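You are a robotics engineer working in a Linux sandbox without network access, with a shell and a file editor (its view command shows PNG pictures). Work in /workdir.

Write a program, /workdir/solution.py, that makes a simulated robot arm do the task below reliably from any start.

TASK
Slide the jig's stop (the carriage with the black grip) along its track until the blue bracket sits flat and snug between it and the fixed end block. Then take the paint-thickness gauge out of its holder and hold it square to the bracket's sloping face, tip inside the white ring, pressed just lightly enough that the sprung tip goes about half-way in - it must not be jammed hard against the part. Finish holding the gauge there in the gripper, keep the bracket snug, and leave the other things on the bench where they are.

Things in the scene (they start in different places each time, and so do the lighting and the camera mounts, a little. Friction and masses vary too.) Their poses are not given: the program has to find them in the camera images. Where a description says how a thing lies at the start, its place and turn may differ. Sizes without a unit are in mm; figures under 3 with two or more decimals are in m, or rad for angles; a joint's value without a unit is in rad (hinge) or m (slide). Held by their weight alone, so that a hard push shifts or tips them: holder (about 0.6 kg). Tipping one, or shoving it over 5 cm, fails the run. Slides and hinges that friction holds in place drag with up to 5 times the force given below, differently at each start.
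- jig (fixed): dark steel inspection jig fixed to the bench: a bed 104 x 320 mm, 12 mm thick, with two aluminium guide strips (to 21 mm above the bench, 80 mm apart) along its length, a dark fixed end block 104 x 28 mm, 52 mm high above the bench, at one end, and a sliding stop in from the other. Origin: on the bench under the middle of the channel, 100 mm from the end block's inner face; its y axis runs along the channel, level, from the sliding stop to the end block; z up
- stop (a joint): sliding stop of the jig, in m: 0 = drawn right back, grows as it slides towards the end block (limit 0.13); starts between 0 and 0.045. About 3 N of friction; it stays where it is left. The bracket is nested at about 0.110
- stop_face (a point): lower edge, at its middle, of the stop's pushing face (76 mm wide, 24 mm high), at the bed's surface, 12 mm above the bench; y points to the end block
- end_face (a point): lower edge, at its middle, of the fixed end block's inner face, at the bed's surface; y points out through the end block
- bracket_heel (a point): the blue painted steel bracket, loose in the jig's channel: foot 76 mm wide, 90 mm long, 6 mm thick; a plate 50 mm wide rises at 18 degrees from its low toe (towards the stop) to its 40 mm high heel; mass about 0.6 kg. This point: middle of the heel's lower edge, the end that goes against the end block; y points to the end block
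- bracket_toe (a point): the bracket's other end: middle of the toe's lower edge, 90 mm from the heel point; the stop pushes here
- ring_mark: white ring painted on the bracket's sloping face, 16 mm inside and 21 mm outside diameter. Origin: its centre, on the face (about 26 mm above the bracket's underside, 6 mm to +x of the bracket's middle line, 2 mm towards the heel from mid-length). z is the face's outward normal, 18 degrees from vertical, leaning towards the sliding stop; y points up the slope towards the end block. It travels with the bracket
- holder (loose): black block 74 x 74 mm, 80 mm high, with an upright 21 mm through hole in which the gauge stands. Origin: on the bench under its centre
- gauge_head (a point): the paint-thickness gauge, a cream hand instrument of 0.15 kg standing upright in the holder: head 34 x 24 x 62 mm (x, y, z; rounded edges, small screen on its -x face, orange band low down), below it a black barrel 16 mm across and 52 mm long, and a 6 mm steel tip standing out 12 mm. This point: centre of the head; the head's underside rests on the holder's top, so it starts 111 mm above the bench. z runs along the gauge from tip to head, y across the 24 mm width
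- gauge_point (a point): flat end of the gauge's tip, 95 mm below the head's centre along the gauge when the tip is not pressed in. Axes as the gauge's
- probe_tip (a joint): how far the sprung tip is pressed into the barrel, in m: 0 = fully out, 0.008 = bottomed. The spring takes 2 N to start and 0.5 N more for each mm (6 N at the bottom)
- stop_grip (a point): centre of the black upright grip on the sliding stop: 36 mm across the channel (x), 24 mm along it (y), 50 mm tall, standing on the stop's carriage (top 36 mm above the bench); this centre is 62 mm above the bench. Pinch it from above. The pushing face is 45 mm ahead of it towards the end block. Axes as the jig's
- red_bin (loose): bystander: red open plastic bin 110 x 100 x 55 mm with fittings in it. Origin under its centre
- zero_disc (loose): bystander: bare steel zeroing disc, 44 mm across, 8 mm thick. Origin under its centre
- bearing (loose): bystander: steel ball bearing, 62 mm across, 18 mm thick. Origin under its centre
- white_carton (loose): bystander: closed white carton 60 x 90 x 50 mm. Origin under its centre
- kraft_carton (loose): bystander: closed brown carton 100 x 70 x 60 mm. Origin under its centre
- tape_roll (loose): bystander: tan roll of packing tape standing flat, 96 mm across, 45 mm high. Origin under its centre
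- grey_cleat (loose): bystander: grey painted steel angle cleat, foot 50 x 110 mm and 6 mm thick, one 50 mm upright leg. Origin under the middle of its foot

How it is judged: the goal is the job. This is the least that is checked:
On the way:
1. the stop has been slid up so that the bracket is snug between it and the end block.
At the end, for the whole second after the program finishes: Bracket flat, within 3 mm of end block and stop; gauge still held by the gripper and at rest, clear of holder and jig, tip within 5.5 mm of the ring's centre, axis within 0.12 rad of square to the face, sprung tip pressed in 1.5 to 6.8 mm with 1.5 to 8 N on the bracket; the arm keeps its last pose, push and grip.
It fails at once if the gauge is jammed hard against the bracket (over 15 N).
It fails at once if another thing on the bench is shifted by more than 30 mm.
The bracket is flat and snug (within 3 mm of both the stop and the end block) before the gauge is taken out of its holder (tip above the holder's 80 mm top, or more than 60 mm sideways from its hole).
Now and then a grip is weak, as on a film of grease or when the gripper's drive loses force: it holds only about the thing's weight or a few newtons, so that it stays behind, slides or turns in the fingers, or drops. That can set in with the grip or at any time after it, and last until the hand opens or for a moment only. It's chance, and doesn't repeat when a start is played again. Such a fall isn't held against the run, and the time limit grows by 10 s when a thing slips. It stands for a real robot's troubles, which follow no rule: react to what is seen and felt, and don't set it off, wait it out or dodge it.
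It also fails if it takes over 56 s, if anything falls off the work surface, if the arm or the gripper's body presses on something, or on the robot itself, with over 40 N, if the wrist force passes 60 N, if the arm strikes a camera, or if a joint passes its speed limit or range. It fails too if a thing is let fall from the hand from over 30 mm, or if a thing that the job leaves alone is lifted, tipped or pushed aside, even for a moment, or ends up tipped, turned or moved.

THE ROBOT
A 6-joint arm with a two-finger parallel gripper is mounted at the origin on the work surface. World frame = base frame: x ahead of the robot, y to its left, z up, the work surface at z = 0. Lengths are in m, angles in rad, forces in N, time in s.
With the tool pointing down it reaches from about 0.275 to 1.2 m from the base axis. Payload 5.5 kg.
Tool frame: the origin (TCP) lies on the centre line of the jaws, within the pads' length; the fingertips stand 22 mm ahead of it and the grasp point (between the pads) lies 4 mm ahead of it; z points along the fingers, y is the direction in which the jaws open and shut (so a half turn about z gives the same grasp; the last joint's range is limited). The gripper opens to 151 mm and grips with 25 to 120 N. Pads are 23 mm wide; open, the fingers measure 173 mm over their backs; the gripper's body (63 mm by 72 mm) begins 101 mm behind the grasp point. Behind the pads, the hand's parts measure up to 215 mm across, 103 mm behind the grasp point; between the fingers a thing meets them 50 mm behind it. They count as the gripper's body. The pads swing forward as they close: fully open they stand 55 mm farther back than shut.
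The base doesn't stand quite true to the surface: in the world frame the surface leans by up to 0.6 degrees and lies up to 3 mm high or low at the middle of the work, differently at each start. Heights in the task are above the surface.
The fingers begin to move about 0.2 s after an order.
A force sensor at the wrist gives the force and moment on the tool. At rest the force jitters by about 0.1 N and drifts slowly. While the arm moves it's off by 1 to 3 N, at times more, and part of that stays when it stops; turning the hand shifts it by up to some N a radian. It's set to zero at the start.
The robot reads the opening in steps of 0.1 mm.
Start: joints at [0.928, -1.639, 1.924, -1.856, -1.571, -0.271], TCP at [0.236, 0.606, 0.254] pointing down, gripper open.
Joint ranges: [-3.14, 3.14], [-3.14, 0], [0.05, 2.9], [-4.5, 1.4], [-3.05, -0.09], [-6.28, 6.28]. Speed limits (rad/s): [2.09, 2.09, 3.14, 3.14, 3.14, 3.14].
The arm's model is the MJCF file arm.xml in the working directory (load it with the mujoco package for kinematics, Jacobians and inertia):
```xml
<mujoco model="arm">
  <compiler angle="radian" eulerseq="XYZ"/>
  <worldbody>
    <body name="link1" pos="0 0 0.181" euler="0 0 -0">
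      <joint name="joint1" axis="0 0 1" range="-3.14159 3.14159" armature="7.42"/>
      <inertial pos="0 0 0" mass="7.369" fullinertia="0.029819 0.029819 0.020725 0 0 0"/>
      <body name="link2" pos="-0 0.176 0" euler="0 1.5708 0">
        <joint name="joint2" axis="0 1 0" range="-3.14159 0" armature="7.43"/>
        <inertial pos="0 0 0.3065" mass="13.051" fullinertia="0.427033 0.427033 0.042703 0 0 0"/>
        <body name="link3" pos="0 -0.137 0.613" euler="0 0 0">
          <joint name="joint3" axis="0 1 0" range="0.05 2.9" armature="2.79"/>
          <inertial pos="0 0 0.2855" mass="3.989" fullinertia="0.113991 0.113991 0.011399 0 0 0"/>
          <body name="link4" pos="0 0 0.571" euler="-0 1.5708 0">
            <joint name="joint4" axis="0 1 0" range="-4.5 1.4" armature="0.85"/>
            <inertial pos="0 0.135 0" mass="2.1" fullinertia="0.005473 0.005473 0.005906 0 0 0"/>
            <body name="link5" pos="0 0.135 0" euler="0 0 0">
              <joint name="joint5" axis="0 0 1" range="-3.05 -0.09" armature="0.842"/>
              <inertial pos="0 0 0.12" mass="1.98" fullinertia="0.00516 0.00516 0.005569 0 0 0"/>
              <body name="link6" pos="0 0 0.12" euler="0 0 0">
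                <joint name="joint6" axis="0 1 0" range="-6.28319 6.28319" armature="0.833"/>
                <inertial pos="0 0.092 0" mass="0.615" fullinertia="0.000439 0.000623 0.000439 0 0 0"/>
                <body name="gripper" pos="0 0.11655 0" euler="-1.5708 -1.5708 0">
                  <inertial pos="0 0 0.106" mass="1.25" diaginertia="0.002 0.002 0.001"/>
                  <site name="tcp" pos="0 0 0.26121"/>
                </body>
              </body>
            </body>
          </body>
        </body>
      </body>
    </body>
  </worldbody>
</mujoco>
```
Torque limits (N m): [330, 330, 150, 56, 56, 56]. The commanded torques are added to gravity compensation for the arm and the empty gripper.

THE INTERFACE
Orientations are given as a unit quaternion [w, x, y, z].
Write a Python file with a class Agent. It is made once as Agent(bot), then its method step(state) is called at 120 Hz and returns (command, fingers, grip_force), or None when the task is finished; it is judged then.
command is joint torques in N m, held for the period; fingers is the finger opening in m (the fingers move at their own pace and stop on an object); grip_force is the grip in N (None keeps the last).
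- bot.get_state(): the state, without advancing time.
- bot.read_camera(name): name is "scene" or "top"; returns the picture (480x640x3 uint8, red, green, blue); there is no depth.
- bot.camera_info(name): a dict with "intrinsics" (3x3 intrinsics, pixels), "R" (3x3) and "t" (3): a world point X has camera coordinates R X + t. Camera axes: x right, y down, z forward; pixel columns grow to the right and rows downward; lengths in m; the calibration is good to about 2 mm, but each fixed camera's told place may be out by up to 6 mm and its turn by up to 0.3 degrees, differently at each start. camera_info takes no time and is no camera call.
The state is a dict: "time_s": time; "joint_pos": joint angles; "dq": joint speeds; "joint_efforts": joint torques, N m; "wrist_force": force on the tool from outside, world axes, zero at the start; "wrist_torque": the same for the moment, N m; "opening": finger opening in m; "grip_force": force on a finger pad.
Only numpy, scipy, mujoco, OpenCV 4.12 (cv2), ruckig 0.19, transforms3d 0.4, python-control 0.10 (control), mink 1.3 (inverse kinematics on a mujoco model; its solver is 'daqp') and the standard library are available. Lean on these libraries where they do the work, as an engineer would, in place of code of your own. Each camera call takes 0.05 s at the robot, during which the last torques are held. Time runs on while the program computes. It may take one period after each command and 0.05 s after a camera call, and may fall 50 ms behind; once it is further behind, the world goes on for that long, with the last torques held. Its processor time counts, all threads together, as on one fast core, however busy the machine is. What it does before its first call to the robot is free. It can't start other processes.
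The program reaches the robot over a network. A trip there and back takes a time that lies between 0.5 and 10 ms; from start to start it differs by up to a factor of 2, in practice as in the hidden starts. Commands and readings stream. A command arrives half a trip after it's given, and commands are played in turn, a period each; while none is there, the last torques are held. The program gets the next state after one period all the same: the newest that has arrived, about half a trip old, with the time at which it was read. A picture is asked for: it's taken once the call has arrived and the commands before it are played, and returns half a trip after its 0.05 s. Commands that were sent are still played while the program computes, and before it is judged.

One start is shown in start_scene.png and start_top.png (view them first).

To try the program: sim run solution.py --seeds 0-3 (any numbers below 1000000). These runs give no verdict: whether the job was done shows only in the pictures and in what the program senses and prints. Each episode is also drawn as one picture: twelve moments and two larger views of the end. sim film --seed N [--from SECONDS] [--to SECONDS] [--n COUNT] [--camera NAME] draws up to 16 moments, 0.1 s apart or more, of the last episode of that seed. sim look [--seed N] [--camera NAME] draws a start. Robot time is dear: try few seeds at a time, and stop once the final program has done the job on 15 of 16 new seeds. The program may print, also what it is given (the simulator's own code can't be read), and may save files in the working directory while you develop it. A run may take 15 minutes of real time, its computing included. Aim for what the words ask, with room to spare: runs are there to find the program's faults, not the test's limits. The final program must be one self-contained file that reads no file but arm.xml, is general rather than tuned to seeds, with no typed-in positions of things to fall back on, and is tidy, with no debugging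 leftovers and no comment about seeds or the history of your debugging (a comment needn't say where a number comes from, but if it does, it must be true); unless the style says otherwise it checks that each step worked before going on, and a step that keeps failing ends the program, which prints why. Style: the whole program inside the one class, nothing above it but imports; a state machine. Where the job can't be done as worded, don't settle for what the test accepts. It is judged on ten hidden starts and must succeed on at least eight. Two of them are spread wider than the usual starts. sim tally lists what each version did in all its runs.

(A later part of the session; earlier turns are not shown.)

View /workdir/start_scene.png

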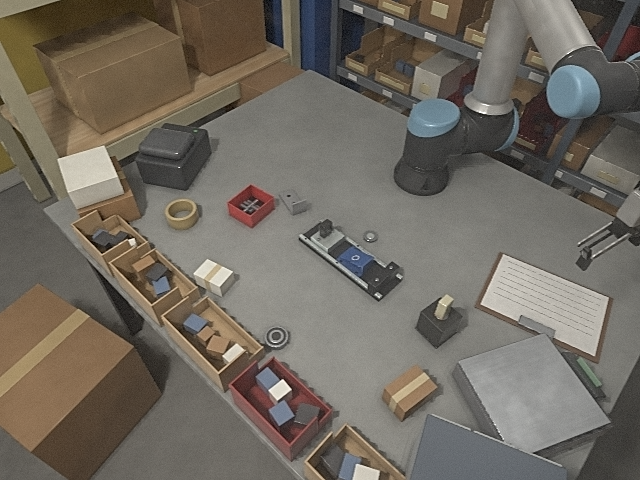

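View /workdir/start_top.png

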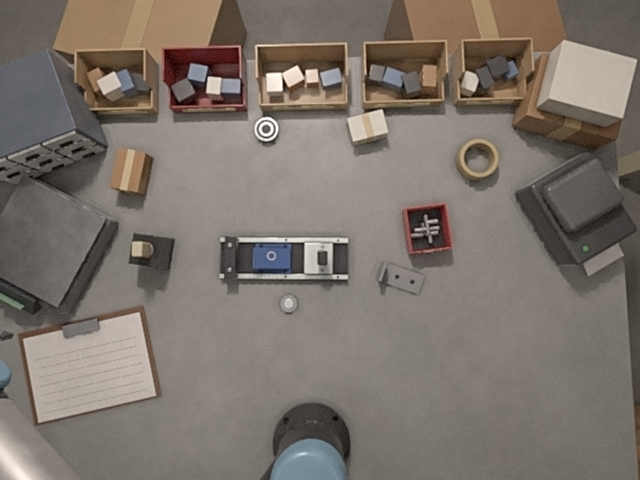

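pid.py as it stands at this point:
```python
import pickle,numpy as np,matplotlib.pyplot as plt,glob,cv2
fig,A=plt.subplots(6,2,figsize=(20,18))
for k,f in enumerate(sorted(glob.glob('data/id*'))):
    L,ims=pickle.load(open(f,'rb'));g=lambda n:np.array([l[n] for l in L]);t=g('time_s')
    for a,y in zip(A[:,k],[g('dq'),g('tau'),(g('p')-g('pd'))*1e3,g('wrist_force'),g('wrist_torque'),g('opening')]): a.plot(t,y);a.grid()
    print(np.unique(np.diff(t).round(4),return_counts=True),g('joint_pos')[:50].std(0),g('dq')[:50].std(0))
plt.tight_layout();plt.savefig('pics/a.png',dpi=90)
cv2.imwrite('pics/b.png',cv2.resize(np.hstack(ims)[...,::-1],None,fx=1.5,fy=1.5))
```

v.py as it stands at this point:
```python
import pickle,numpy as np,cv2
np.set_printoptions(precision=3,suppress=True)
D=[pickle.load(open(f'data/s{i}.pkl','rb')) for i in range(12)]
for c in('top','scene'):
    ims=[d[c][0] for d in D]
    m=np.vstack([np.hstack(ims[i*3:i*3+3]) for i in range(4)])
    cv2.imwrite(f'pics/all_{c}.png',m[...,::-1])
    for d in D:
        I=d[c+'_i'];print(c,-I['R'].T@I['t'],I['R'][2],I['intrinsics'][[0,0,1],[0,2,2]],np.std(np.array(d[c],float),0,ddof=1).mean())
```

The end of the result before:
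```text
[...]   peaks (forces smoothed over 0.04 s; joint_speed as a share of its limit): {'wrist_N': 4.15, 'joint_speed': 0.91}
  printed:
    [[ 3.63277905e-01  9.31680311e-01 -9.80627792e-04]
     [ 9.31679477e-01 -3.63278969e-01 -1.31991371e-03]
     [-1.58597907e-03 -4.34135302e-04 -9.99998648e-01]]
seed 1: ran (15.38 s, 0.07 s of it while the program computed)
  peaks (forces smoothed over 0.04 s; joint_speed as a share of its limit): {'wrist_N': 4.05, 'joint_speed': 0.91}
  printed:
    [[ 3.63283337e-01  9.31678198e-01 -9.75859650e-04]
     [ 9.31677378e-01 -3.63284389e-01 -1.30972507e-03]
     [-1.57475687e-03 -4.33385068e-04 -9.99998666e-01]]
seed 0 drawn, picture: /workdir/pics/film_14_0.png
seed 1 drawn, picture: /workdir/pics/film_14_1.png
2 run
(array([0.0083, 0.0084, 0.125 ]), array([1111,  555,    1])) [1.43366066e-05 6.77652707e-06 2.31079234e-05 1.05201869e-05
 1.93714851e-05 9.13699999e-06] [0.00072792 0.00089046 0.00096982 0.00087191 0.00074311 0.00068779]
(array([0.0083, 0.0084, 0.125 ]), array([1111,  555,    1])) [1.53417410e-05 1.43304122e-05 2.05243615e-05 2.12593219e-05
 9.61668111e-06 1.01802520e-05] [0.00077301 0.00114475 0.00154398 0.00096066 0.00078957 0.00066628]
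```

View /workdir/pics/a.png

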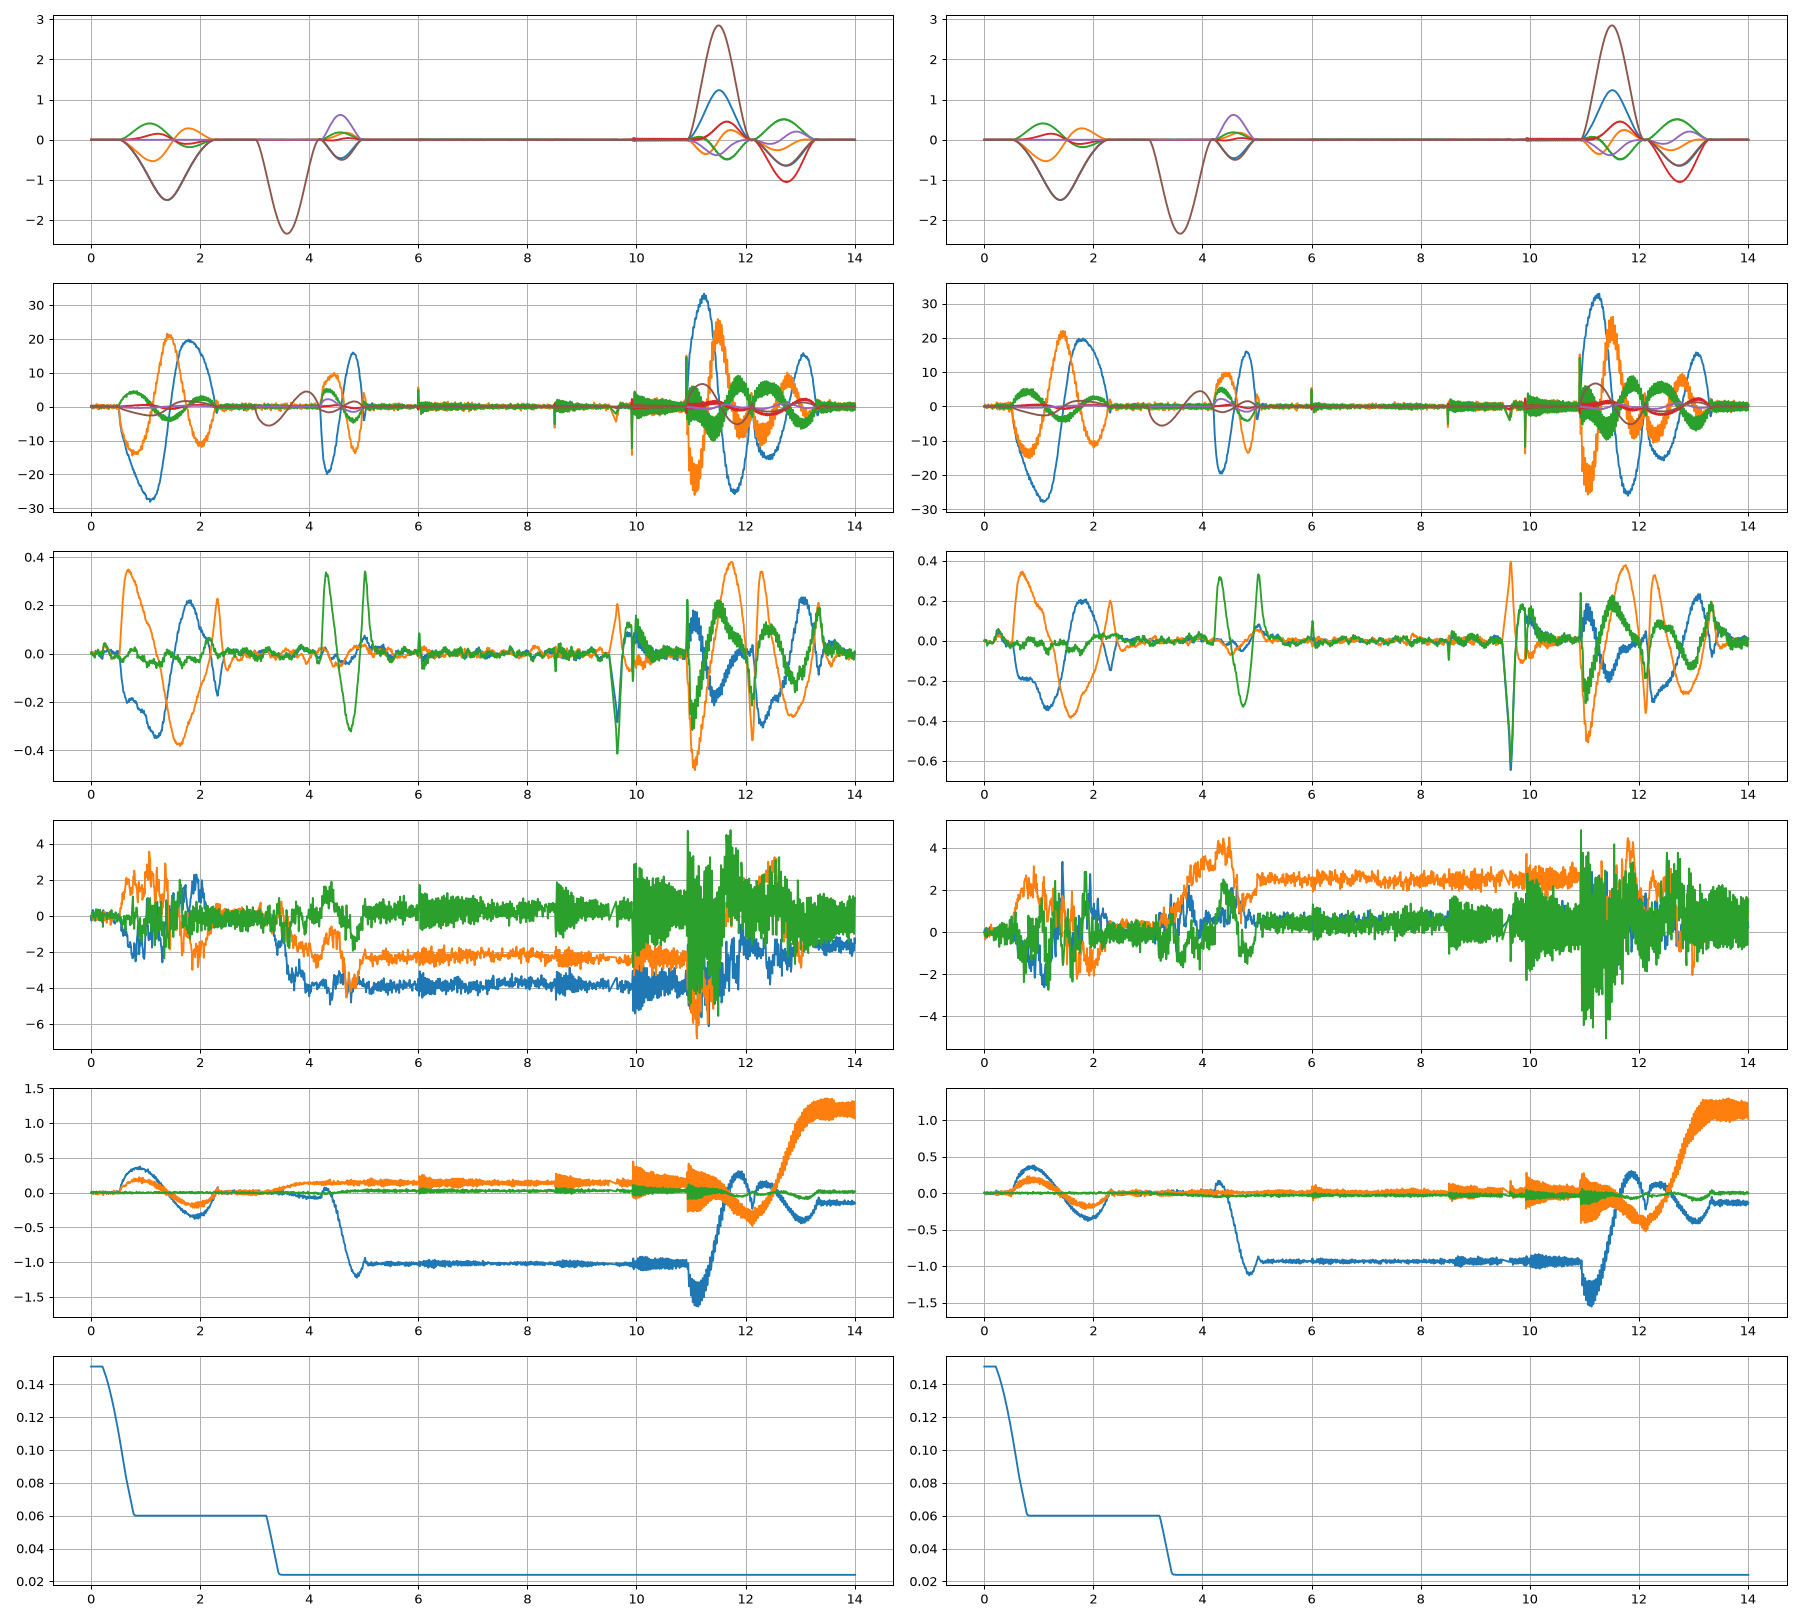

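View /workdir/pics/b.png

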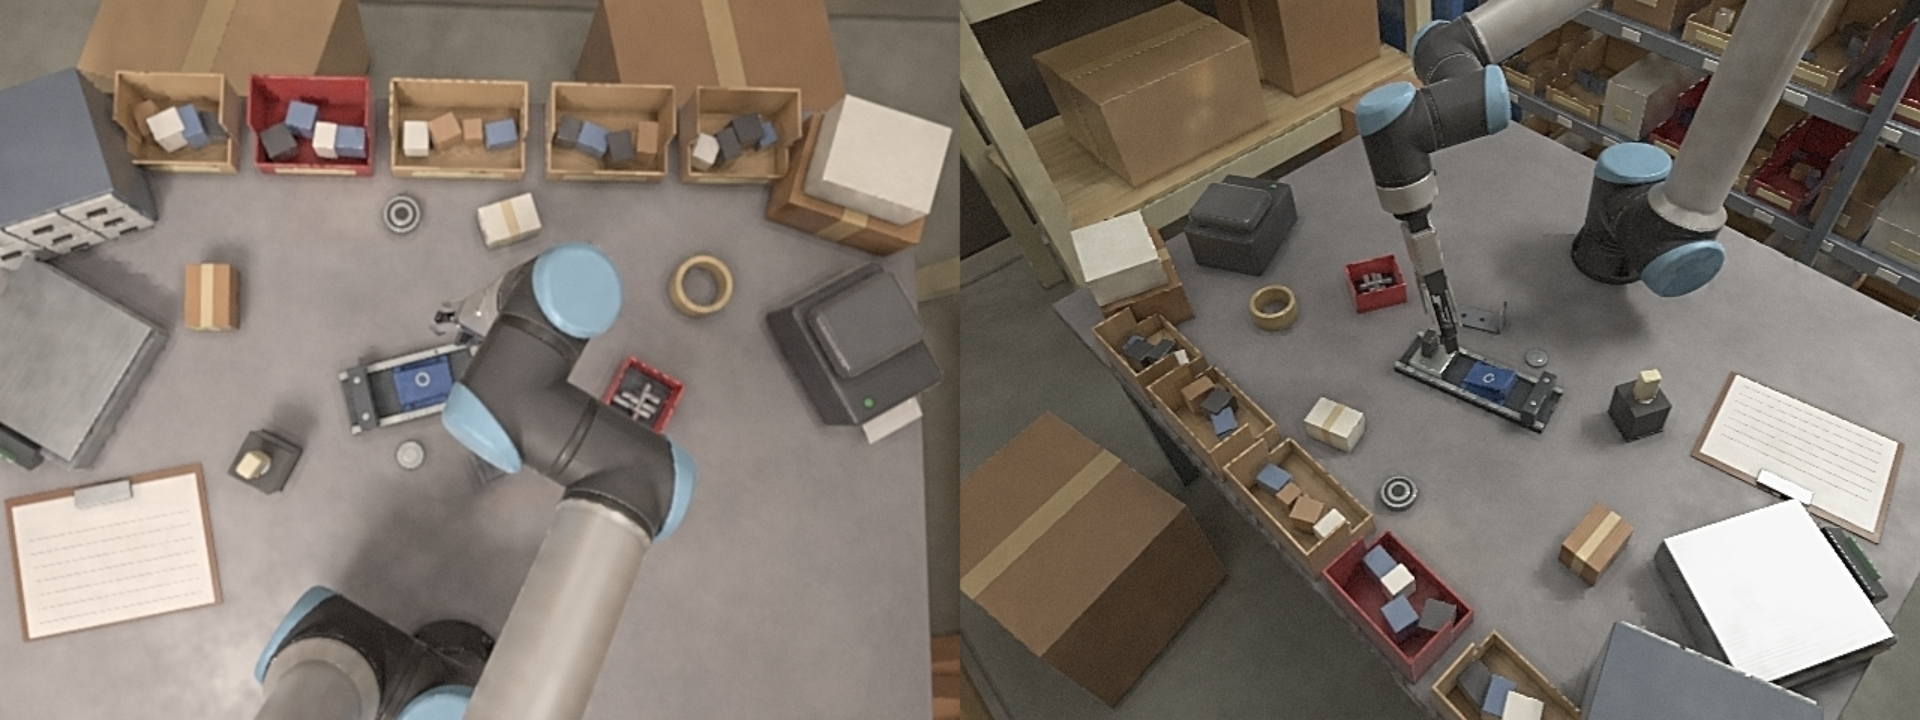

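```bash
cd /workdir; cat > pid2.py <<'E'
import pickle,numpy as np,matplotlib.pyplot as plt,glob,mujoco
np.set_printoptions(precision=3,suppress=True)
fig,A=plt.subplots(5,2,figsize=(20,14))
m=mujoco.MjModel.from_xml_path('arm.xml');m.opt.gravity[:]=0;d=mujoco.MjData(m)
from scipy.ndimage import gaussian_filter1d as G
for k,f in enumerate(sorted(glob.glob('data/id*'))):
    L,ims=pickle.load(open(f,'rb'));g=lambda n:np.array([l[n] for l in L]);t=g('time_s')
    w=(t>9.85)&(t<10.4)
    for a,y in zip(A[:,k],[g('dq'),g('tau'),g('wrist_force')]): a.plot(t[w],y[w],'.-');a.grid()
    A[3,k].plot(t,G(g('wrist_force'),4,axis=0));A[4,k].plot(t,G(g('tau'),6,axis=0));A[4,k].set_ylim(-1,1);A[3,k].grid();A[4,k].grid()
    v=G(g('dq'),3,axis=0);a=np.gradient(v,axis=0)*120;T=[]
    for q,vv,aa in zip(g('joint_pos'),v,a):
        d.qpos[:]=q;d.qvel[:]=vv;d.qacc[:]=aa;mujoco.mj_inverse(m,d);T.append(d.qfrc_inverse.copy())
    T=np.array(T);tau=G(g('tau'),3,axis=0)
    for j in range(6):
        X=np.c_[T[:,j],np.gradient(T[:,j])*120,v[:,j],np.tanh(v[:,j]/.005),np.ones(len(t))];c=np.linalg.lstsq(X,tau[:,j])[0];print(j,c,np.std(X@c-tau[:,j]))
plt.tight_layout();plt.savefig('pics/a.png',dpi=80)
E
python pid2.py
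```

View /workdir/pics/a.png

```text
0 [1.004 0.013 5.031 0.012 0.002] 0.0827818057510607
1 [ 1.003  0.013  4.849  0.007 -0.008] 0.10711338902572452
2 [ 0.999  0.013  1.927 -0.006 -0.001] 0.05791666740148752
3 [ 0.997  0.012  0.601  0.    -0.001] 0.011210883228064171
4 [ 0.997  0.012  0.6   -0.004 -0.   ] 0.00789506550149109
5 [0.997 0.012 0.556 0.002 0.   ] 0.009480593514227052
0 [1.004 0.013 5.045 0.004 0.001] 0.07269499127483933
1 [ 1.003  0.013  4.811  0.008 -0.009] 0.10325937179576256
2 [ 0.999  0.013  1.951 -0.008 -0.003] 0.07240094578927586
3 [ 0.997  0.013  0.604 -0.001 -0.001] 0.016433322440425363
4 [ 0.997  0.013  0.6   -0.003 -0.   ] 0.0075220492033039295
5 [0.997 0.012 0.555 0.002 0.001] 0.009197315630291325
```

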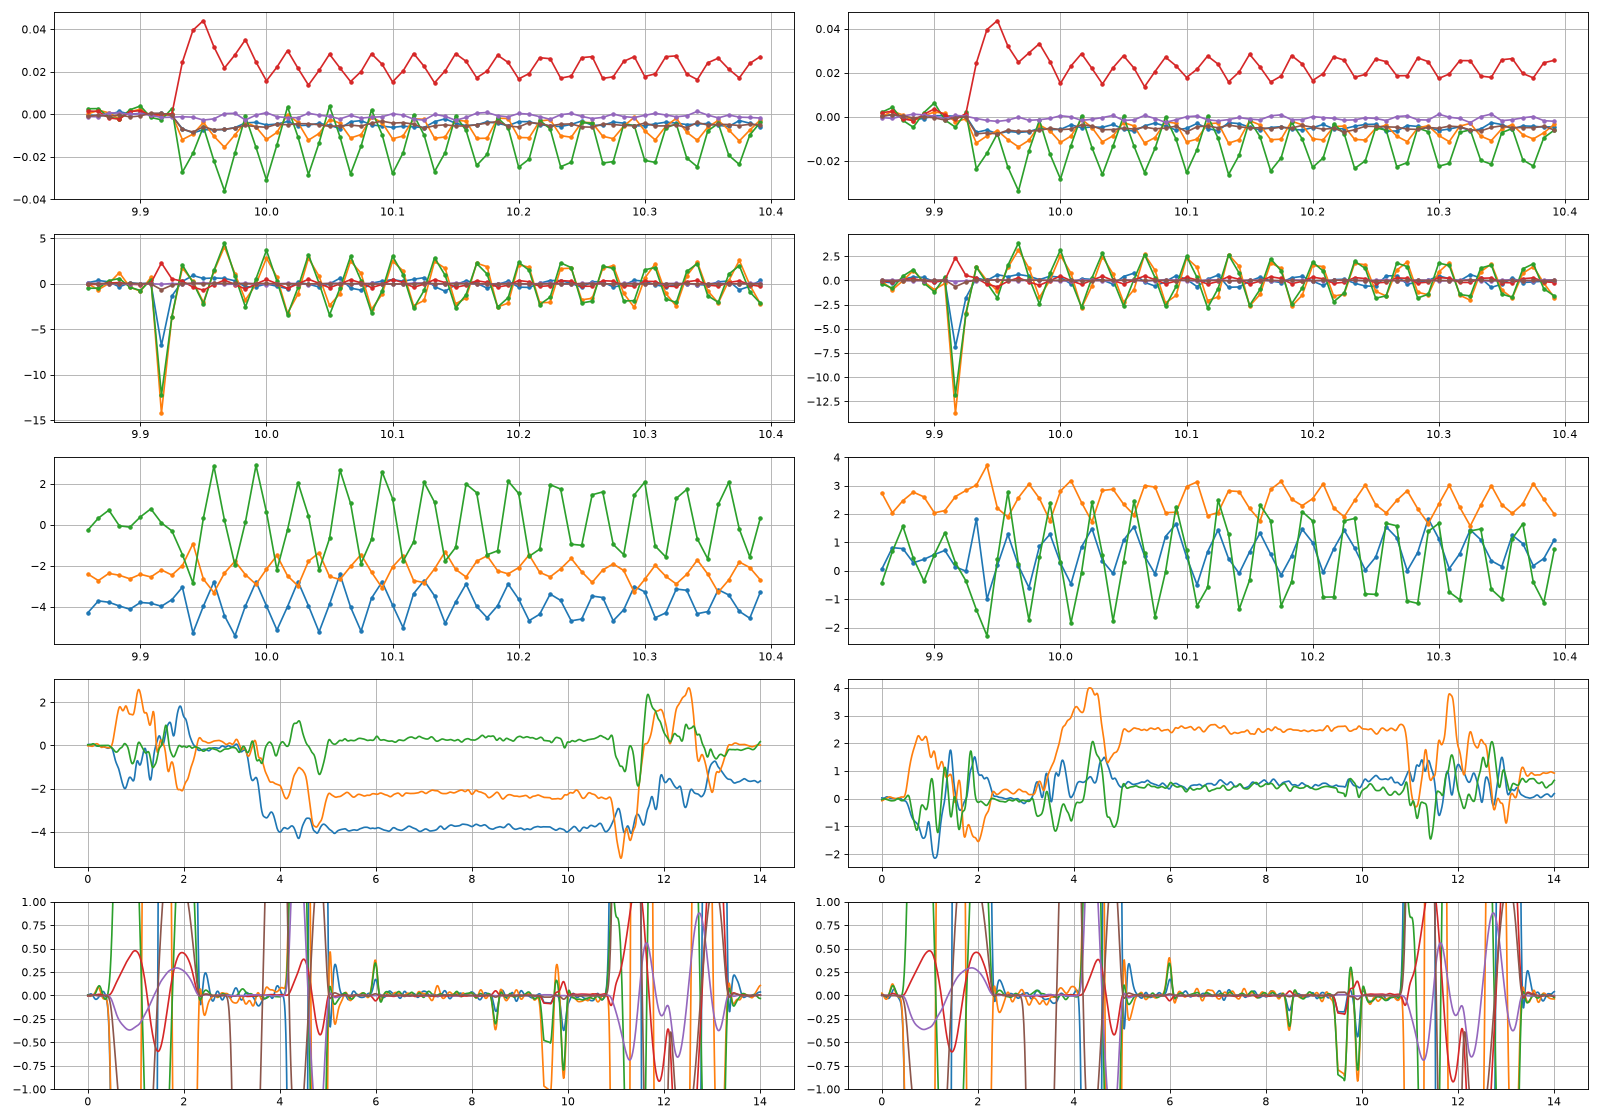

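```bash
cd /workdir; cat > vis.py <<'E'
import itertools
import cv2
import numpy as np
from scipy.optimize import least_squares
from scipy.spatial.transform import Rotation


class Vision:
    UP = np.array([0.0, 0.0, 1.0])
    SLOPE = np.radians(18)
    RING_HEIGHT = 0.038
    RING_ASIDE = 0.006
    HEAD_HEIGHT = 0.111
    HEAD_SIZE = (0.034, 0.024, 0.062)
    #BEGIN
    # ------------------------------------------------------------------ camera geometry

    @staticmethod
    def turn(axis, angle):
        return Rotation.from_euler(axis, angle).as_matrix()

    def project(self, cam, points):
        c = self.cameras[cam]
        h = (np.asarray(points) - c["eye"]) @ c["KR"].T
        return h[..., :2] / h[..., 2:]

    def sample(self, cam, image, points):
        """Image values at an array of world points."""
        uv = self.project(cam, points).astype(np.float32)
        values = cv2.remap(image, uv.reshape(-1, uv.shape[-2], 2), None, cv2.INTER_LINEAR,
                           borderMode=cv2.BORDER_REPLICATE)
        return values.reshape(uv.shape[:-1] + image.shape[2:])

    @staticmethod
    def lattice(xs, ys, zs):
        return np.stack(np.meshgrid(xs, ys, zs, indexing="ij"), -1)

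    def bench_grid(self, height, pitch):
        """Level grid of points over the part of the bench that the arm can work on."""
        return self.lattice(np.arange(0.2, 0.85, pitch), np.arange(-0.6, 0.6, pitch), height)[:, :, 0]

    @staticmethod
    def annulus_mean(plan, inner, outer):
        n = int(outer)
        radius = np.hypot(*np.mgrid[-n:n + 1, -n:n + 1])
        kernel = ((radius >= inner) & (radius <= outer)).astype(np.float32)
        return cv2.filter2D(plan, -1, kernel / kernel.sum())

    # ------------------------------------------------------------------ shape models
    # A model is a list of convex patches (arrays of world points), painted in order.

    def box(self, cam, origin, rot, centre, size, shaded=True):
        """A box's outline and, if shaded, the faces that are wide enough to be told apart."""
        signs = np.array(list(itertools.product((-1, 1), repeat=3)))
        corners = origin + (centre + signs * size / 2) @ rot.T
        if not shaded:
            return [corners]
        view = rot.T @ (self.cameras[cam]["eye"] - corners.mean(0))
        view /= np.linalg.norm(view)
        seen = [k for k in range(3) if abs(view[k]) > 0.12]
        return [corners] + [corners[signs[:, k] * view[k] > 0] for k in seen[1:]]

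    @staticmethod
    def cylinder(origin, rot, radius, levels):
        angle = np.arange(12) * np.pi / 6
        rim = radius * np.c_[np.cos(angle), np.sin(angle), np.zeros(12)]
        return [origin + np.vstack([rim + (0, 0, z) for z in levels]) @ rot.T]

    def jig_model(self, cam, x, y, yaw, grip_y, bracket_x, bracket_y):
        at = (cam, np.array([x, y, 0]), self.turn("z", yaw))
        plate = [(bracket_x + side, bracket_y + along, z) for side in (-0.025, 0.025)
                 for along, z in ((-0.045, 0.018), (-0.045, 0.023), (0.045, 0.018), (0.043, 0.052))]
        return (self.box(*at, (0, -0.015, 0.006), (0.104, 0.320, 0.012), False)
                + self.box(*at, (-0.046, -0.015, 0.021), (0.012, 0.320, 0), False)
                + self.box(*at, (0.046, -0.015, 0.021), (0.012, 0.320, 0), False)
                + self.box(*at, (0, grip_y + 0.010, 0.028), (0.076, 0.070, 0.016))
                + self.box(*at, (bracket_x, bracket_y, 0.018), (0.076, 0.090, 0), False)
                + [at[1] + plate @ at[2].T]
                + self.box(*at, (0, 0.114, 0.036), (0.104, 0.028, 0.032))
                + self.box(*at, (0, grip_y, 0.0615), (0.036, 0.024, 0.051), False))

    def ring_model(self, x, y, yaw):
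        at = (np.array([x, y, self.RING_HEIGHT]), self.turn("z", yaw) @ self.turn("x", self.SLOPE))
        return self.cylinder(*at, 0.011, [0]) + self.cylinder(*at, 0.0075, [0])

    def holder_model(self, cam, x, y, yaw, head_x, head_y, head_yaw):
        at = (np.array([x, y, 0]), self.turn("z", yaw))
        head = np.array([head_x, head_y, self.HEAD_HEIGHT])
        return (self.box(cam, *at, (0, 0, 0.04), (0.074, 0.074, 0.08))
                + self.cylinder(*at, 0.018, [0.08])
                + self.box(cam, head, self.turn("z", head_yaw), 0, self.HEAD_SIZE))

    def coverage(self, cam, patches, pixels):
        """Share of each pixel that each patch shows in; the last row is the background's."""
        shares, left = [], np.ones(pixels.shape[1], np.float32)
        for patch in reversed(patches):
            hull = cv2.convexHull(self.project(cam, patch).astype(np.float32))[:, 0]
            inward = (np.roll(hull, -1, 0) - hull)[:, ::-1] * np.float32([-1, 1])
            inward /= np.linalg.norm(inward, axis=1, keepdims=True)
            depth = (inward @ pixels - (inward * hull).sum(1, keepdims=True)).min(0)
            shares.append(left * (0.5 + 0.5 * np.tanh(1.4 * depth)))
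            left = left - shares[-1]
        return np.array(shares[::-1] + [left], float)

    def fit(self, cam, model, starts, scale, margin, steps=12):
        """Fits a model's parameters to the picture, every patch taking the colour that suits best.

        Returns the best parameters, the share of the picture's variation that they explain and
        the patches' colours."""
        image = self.images[cam]
        outline = self.project(cam, np.vstack([p for s in starts for p in model(*s)]))
        mask = np.zeros(image.shape[:2], np.uint8)
        hull = cv2.convexHull(np.int32(np.round(outline)))
        cv2.fillConvexPoly(mask, hull, 1)
        cv2.polylines(mask, [hull], True, 1, 2 * margin)
        rows, cols = np.nonzero(mask)
        pixels, seen = np.float32([cols, rows]), image[rows, cols]

        def paint(params):
            shares = self.coverage(cam, model(*params), pixels)
            colours = np.linalg.solve(shares @ shares.T + 1e-3 * np.eye(len(shares)), shares @ seen)
            return shares.T @ colours - seen, colours

        def refine(start):
            # The solver works around 1 so that its relative difference step is a usable size.
            result = least_squares(lambda u: paint(start + (u - 1) * scale)[0].ravel(),
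                                   np.ones(len(start)), diff_step=0.02, loss="soft_l1", f_scale=12,
                                   max_nfev=steps, ftol=2e-4)
            return result.cost, start + (result.x - 1) * scale

        params = min((refine(np.array(s)) for s in starts), key=lambda r: r[0])[1]
        error, colours = paint(params)
        return params, 1 - error.var(0).sum() / seen.var(0).sum(), colours

    # ------------------------------------------------------------------ finding things

    def spot_ring(self, cam):
        """Rough place of the white ring on blue, and how well it stands out."""
        grid = self.bench_grid(self.RING_HEIGHT, 0.002)
        plan = self.sample(cam, self.images[cam], grid)
        red = np.ascontiguousarray(plan[..., 0])
        around = self.annulus_mean(plan, 7, 9.5)
        contrast = (self.annulus_mean(red, 3.9, 5.2)
                    - np.maximum(self.annulus_mean(red, 0, 2), around[..., 0]))
        blueness = (around[..., 2] - around[..., 0]) / (around[..., 2] + 10)
        score = contrast * np.clip(blueness / 0.2, 0, 1)
        best = np.unravel_index(score.argmax(), score.shape)
        return grid[best], score[best]

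    def find_ring(self, cam, yaw):
        rough, contrast = self.spot_ring(cam)
        if contrast < 15:
            return None
        xy, quality, _ = self.fit(cam, lambda x, y: self.ring_model(x, y, yaw), [rough[:2]], 0.002, 1)
        return np.r_[xy, self.RING_HEIGHT] if quality > 0.5 else None

    def spot_jig(self, cam, ring):
        """Rough jig_model parameters, from the bright strips beside the ring and the dark grip."""
        grey = np.log(self.images[cam].mean(2) + 10)
        yaws = np.radians(np.arange(-180, 180, 1.0))
        rots = self.turn("z", yaws[:, None])
        along = np.arange(-0.24, 0.2, 0.002)

        def profile(rot, x, z):
            line = self.lattice(x - self.RING_ASIDE, along, z - self.RING_HEIGHT)[0, :, 0]
            return self.sample(cam, grey, ring + line @ np.swapaxes(rot, -1, -2))

        def mean_over(values, start, stop):
            return values[..., (along > start) & (along < stop)].mean(-1)

        def strips(x):
            ridges = [profile(rots, x + side * 0.046, 0.021)
                      - np.maximum(profile(rots, x + side * 0.035, 0.021),
                                   profile(rots, x + side * 0.056, 0.021)) for side in (-1, 1)]
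            return mean_over(np.clip(ridges, -0.2, 0.2).sum(0), -0.16, 0.05)

        shifts = np.array([-0.002, 0, 0.002])
        score = np.array([strips(x) for x in shifts])
        i, k = np.unravel_index(score.argmax(), score.shape)
        x, rot = shifts[i], rots[k]
        strip = profile(rot, x - 0.046, 0.036) + profile(rot, x + 0.046, 0.036)
        block = max(np.arange(0.04, 0.16, 0.002),
                    key=lambda y: mean_over(strip, y - 0.03, y) - mean_over(strip, y, y + 0.028))
        flank = (profile(rot, x - 0.03, 0.036) + profile(rot, x + 0.03, 0.036)) / 2
        middle = profile(rot, x, 0.07)
        grip = max(np.arange(-0.226, -0.088, 0.002),
                   key=lambda y: mean_over(flank, y - 0.025, y + 0.045)
                   - 0.5 * mean_over(middle, y - 0.012, y + 0.012))
        y = block - 0.1
        return np.r_[(ring + rot @ (x, y, 0))[:2], yaws[k], grip - y, -x, -0.002 - y]

    def fit_jig(self, cam, start):
        scale = np.array([0.003, 0.003, 0.02, 0.003, 0.003, 0.003])
        return self.fit(cam, lambda *p: self.jig_model(cam, *p), [start], scale, 3)[:2]

    def creaminess(self, cam):
        """How much each pixel has the colour of the gauge's head, from 0 to 1."""
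        image = self.images[cam]
        bench = np.median(self.sample(cam, image, self.bench_grid(0, 0.02)), (0, 1))
        red, green, blue = cv2.split(np.log((image + 5) / (bench + 5)))
        yellow = green - blue
        return (np.clip((yellow - 0.04) / 0.08, 0, 1) * np.clip((0.5 - yellow) / 0.1, 0, 1)
                * np.clip((0.17 - red + green) / 0.08, 0, 1) * np.clip((green + 0.6) / 0.3, 0, 1))

    def spot_standing_gauge(self):
        """Rough place where both cameras show a cream head above a dark block."""
        grid = self.bench_grid(0, 0.004)
        score = 1
        for cam, image in self.images.items():
            cream = cv2.blur(self.creaminess(cam), (7, 7))
            head = self.sample(cam, cv2.dilate(cream, np.ones((5, 5))) + cream, grid + 0.12 * self.UP)
            plan = self.sample(cam, np.log(image.max(2) + 10), grid + 0.06 * self.UP)
            dark = self.annulus_mean(plan, 15, 18) - self.annulus_mean(plan, 6, 9)
            score = score * head / 2 * np.clip(dark + 0.15, 0, 0.6)
        best = np.unravel_index(score.argmax(), score.shape)
        self.dbg = score, best
        return grid[best], score[best]

    def find_standing_gauge(self, cam="top"):
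        rough, score = self.spot_standing_gauge()
        x, y, _ = rough
        scale = np.array([0.004, 0.004, 0.2] * 2)
        model = lambda *p: self.holder_model(cam, *p)
        params, _, _ = self.fit(cam, model, [(x, y, a, x, y, a) for a in (-0.52, 0, 0.52)], scale, 3, 8)
        starts = [params + (0, 0, 0, 0, 0, a) for a in (0, np.pi / 2)]
        params, quality, colours = self.fit(cam, model, starts, scale, 3)
        return params, quality, score
    #END
E
cat > tv.py <<'E'
import os;os.environ['OPENBLAS_NUM_THREADS']='1'
import pickle,numpy as np,cv2,time,sys
from vis import Vision
np.set_printoptions(precision=4,suppress=True,linewidth=200)
def draw(V,cam,patches,w,h,k):
    uv=V.project(cam,np.vstack(patches));c=np.round((uv.max(0)+uv.min(0))/2).astype(int)-[w//2,h//2]
    im=cv2.resize(V.images[cam][c[1]:c[1]+h,c[0]:c[0]+w],None,fx=k,fy=k,interpolation=cv2.INTER_CUBIC).clip(0,255).astype('uint8')
    for p in patches: cv2.polylines(im,[cv2.convexHull(np.int32(np.round((V.project(cam,p)-c+.5)*k-.5)))],True,(0,255,0),1)
    return im
if __name__=='__main__':
  T=[]
  for i in range(12):
    d=pickle.load(open(f'data/s{i}.pkl','rb'));V=Vision()
    V.cameras={c:dict(eye=-d[c+'_i']['R'].T@d[c+'_i']['t'],KR=d[c+'_i']['intrinsics']@d[c+'_i']['R']) for c in('top','scene')}
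    V.images={c:np.float32(d[c][0]) for c in V.cameras}
    for c in('scene','top'):
        t=time.time();r,s=V.spot_ring(c);j0=V.spot_jig(c,r);t1=time.time();j,q=V.fit_jig(c,j0);t2=time.time();r=V.find_ring(c,j[2])
        print(i,c,round(s),j,round(q,2),'d0',(j-j0)*1e3,'ring',(V.turn('z',j[2]).T@(r-[*j[:2],0]))[:2]*1e3-j[4:]*1e3,round(t1-t,2),round(t2-t1,2))
    t=time.time();g,q,s=V.find_standing_gauge();t=time.time()-t;sc,b=V.dbg;sc[max(b[0]-15,0):b[0]+15,max(b[1]-15,0):b[1]+15]=0
    g2,q2,_=V.find_standing_gauge('scene')
    print('    G',g,round(q,2),s,sc.max(),round(t,2),g2-g)
    T.append(np.hstack([draw(V,c,V.jig_model(c,*j),150,90,4),draw(V,c,V.holder_model(c,*g),60,60,6)]))
  cv2.imwrite('pics/a.png',np.vstack([np.hstack(T[i*2:i*2+2]) for i in range(6)])[...,::-1])
E
python tv.py
```

View /workdir/pics/a.png

```text
0 scene 57 [ 0.5592 -0.0918 -0.287  -0.119   0.0126  0.0214] 0.65 d0 [ -5.9341   9.5291  -7.7669 -16.9849  14.5872  -8.5826] ring [-6.6426  2.1213] 0.16 0.12
0 top 62 [ 0.5628 -0.0904 -0.2932 -0.1202  0.0012  0.0251] 0.84 d0 [-3.6755  1.8379  3.4784 -2.2034 -0.8191  1.0799] ring [5.8136 0.3352] 0.14 0.1
    G [ 0.5023 -0.3817 -0.0706  0.5028 -0.3826 -0.3177] 0.83 0.13381141 0.025916617 0.27 [ 0.0008 -0.0009 -0.0378 -0.0014 -0.0004  0.007 ]
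1 scene 66 [ 0.4926  0.0418  0.2728 -0.1184  0.0114  0.0099] 0.62 d0 [ -7.454    0.6448 -23.8676  -2.3923  13.3954  -2.123 ] ring [-7.213   2.4243] 0.12 0.13
1 top 71 [ 0.4811  0.0438  0.2716 -0.1185 -0.0004  0.0143] 0.82 d0 [-3.3593  1.6823 -7.6148 -2.5058 -2.4346  0.2824] ring [ 5.9974 -0.5449] 0.12 0.09
    G [ 0.3522  0.3016 -0.446   0.3472  0.3052 -0.6027] 0.79 0.21084933 0.04268625 0.33 [ 0.0086 -0.0004  0.0036  0.0112 -0.0022  0.0268]
2 scene 84 [ 0.6596 -0.0253 -0.2406 -0.13   -0.0009  0.0158] 0.69 d0 [ -4.5991  12.1703  21.2147  -9.9741   1.133  -12.1709] ring [6.9086 3.4593] 0.12 0.12
2 top 91 [ 0.6661 -0.0314 -0.2474 -0.1308  0.0007  0.022 ] 0.81 d0 [-3.6199  5.3297 -3.0691 -4.8418 -1.2666 -2.0179] ring [ 5.8691 -0.3326] 0.11 0.11
    G [ 0.5069 -0.2638 -0.0082  0.5077 -0.2623 -0.0013] 0.81 0.21450984 0.030183889 0.25 [-0.0016  0.0081 -0.0141 -0.0022  0.0072 -0.02  ]
3 scene 92 [ 0.5273  0.082   0.0537 -0.1116 -0.0008  0.0103] 0.83 d0 [ -9.3628  25.7767 -16.1572 -39.597    1.1607 -25.6704] ring [5.4161 1.2246] 0.1 0.09
3 top 71 [ 0.5236  0.0742  0.05   -0.1096  0.0007  0.0152] 0.75 d0 [ -3.8046   4.2448 -19.7946  -3.6163  -1.2656  -2.7665] ring [ 4.7241 -0.1739] 0.13 0.11
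    G [ 0.489  -0.3467  0.0356  0.4909 -0.3448  0.2759] 0.85 0.32153577 0.028318414 0.22 [ 0.0083  0.0077 -0.032   0.0045  0.0061  0.2764]
4 scene 71 [ 0.6176  0.0909 -0.2491 -0.1076  0.0127 -0.0059] 0.73 d0 [ -7.2419   5.0165  12.6594 -11.609   14.7474 -15.9019] ring [-6.7689 15.6434] 0.1 0.14
4 top 64 [ 0.6233  0.0933 -0.2544 -0.1047  0.0002  0.0108] 0.82 d0 [ -2.9298   4.3263 -10.0707  -4.654   -1.7711  -3.1619] ring [5.8698 1.0544] 0.11 0.09
    G [0.4428 0.2991 0.2882 0.4428 0.2989 0.5524] 0.84 0.19206859 0.04619744 0.22 [-0.0091 -0.0013  0.0271 -0.0088 -0.0009 -0.0374]
5 scene 103 [ 0.586   0.1357 -0.1223 -0.1354 -0.0029  0.0157] 0.72 d0 [ -3.9333  29.7205 -34.9885 -29.3641  -0.9237 -28.3129] ring [7.0578 1.7569] 0.11 0.11
5 top 79 [ 0.586   0.1443 -0.1306 -0.14   -0.0012  0.0146] 0.76 d0 [-5.226   6.124   9.0067 -3.9978 -1.1528 -3.4491] ring [ 6.4999 -0.6136] 0.11 0.12
    G [0.4531 0.3569 0.2498 0.4489 0.379  0.0848] 0.73 0.17219329 0.054854464 0.42 [-0.0059  0.0185 -0.0165 -0.0023 -0.0028  0.0372]
6 scene 65 [ 0.6115 -0.0598 -0.0676 -0.1139  0.0122  0.0097] 0.73 d0 [ -7.0642   4.2977   2.1744 -15.9297  14.2352  -8.2846] ring [-6.3219  7.0161] 0.15 0.19
6 top 62 [ 0.6078 -0.0576 -0.0715 -0.1147  0.0019  0.0165] 0.85 d0 [-4.4236  2.1533 15.7994 -2.6801 -0.1425 -1.4896] ring [5.8064 0.8848] 0.15 0.07
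    G [ 0.5465  0.3669 -0.3096  0.5524  0.3882 -0.379 ] 0.83 0.15697767 0.044501763 0.26 [ 0.0178  0.0061 -0.04   -0.0066 -0.0229 -0.177 ]
7 scene 75 [ 0.5527 -0.0314 -0.1647 -0.1076 -0.0008  0.0212] 0.78 d0 [-6.5561  8.5445 -7.6227 -9.5686  1.2347 -6.7788] ring [5.6866 1.4545] 0.1 0.06
7 top 78 [ 0.5575 -0.0362 -0.1613 -0.1076  0.0015  0.0254] 0.77 d0 [-4.1843  3.1002 -4.1977 -3.6201 -0.507  -0.6376] ring [ 4.7675 -0.4968] 0.1 0.09
    G [ 0.4335  0.4175  0.0713  0.4366  0.4168 -0.1586] 0.79 0.20348708 0.055036318 0.22 [-0.0033  0.0065 -0.046  -0.0068  0.0012  0.3327]
8 scene 59 [ 0.6546 -0.0052  0.1636 -0.1404 -0.0004 -0.0033] 0.37 d0 [  4.9096   0.2748 -10.8885 -12.36     1.6269 -11.296 ] ring [-6.0837 14.5177] 0.11 0.11
8 top 83 [ 0.6342 -0.0073  0.1711 -0.1392  0.0006  0.0103] 0.81 d0 [-5.4524 -1.1525 31.4432  0.8015 -1.4138  0.3002] ring [6.3762 1.4514] 0.1 0.08
    G [ 0.3709  0.3257 -0.1204  0.37    0.3247 -0.3278] 0.84 0.21084599 0.073795475 0.24 [ 0.0125  0.0017  0.0531  0.0088 -0.0003  0.0532]
9 scene 78 [ 0.664   0.0758  0.1722 -0.1428  0.0021  0.024 ] 0.47 d0 [ 1.1202  5.0473 -2.3739 -4.7968  4.1488 -1.9718] ring [-7.0378 -0.1026] 0.11 0.09
9 top 80 [ 0.66    0.0691  0.1648 -0.1408  0.0004  0.027 ] 0.82 d0 [-5.2823  1.0312 -9.7049 -2.8007 -1.6495 -0.9773] ring [6.2544 0.2739] 0.1 0.07
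    G [ 0.5539 -0.4074 -0.9154  0.5542 -0.4066 -0.7415] 0.66 0.145856 0.06286361 0.24 [-0.0054  0.0021  0.0427 -0.0044  0.0035  0.0754]
10 scene 58 [ 0.6761  0.0136 -0.2107 -0.125  -0.0015 -0.0042] 0.78 d0 [ -6.3538   5.7935 -18.6829 -14.9882   0.5473 -10.2255] ring [6.8701 8.3245] 0.1 0.11
10 top 69 [ 0.6708  0.0098 -0.2099 -0.1254  0.0015  0.0054] 0.83 d0 [-2.9667  5.093  16.9923 -5.4454 -0.5384 -2.5961] ring [5.4249 0.1561] 0.1 0.07
    G [ 0.4326 -0.2246 -0.1938  0.4328 -0.2251 -0.0082] 0.89 0.2813723 0.04543653 0.21 [ 0.0063  0.0042 -0.0037  0.0022  0.0023  0.2929]
11 scene 69 [ 0.5976 -0.0343 -0.2799 -0.1025 -0.0025  0.0011] 0.75 d0 [ -6.9215 -16.9995 -18.1455  15.4698  -4.4557  -2.8642] ring [ 6.9864 22.8724] 0.14 0.16
11 top 74 [ 0.59   -0.0295 -0.2832 -0.1023 -0.0005  0.0236] 0.81 d0 [-2.8939  2.972  -3.9057 -2.2836 -2.4676 -0.4181] ring [5.5064 0.8827] 0.15 0.08
    G [ 0.3522 -0.4096 -0.3885  0.3462 -0.4112 -0.6476] 0.71 0.2360861 0.030504692 0.39 [ 0.0102  0.0013 -0.4259  0.0069 -0.0074  0.0247]
```

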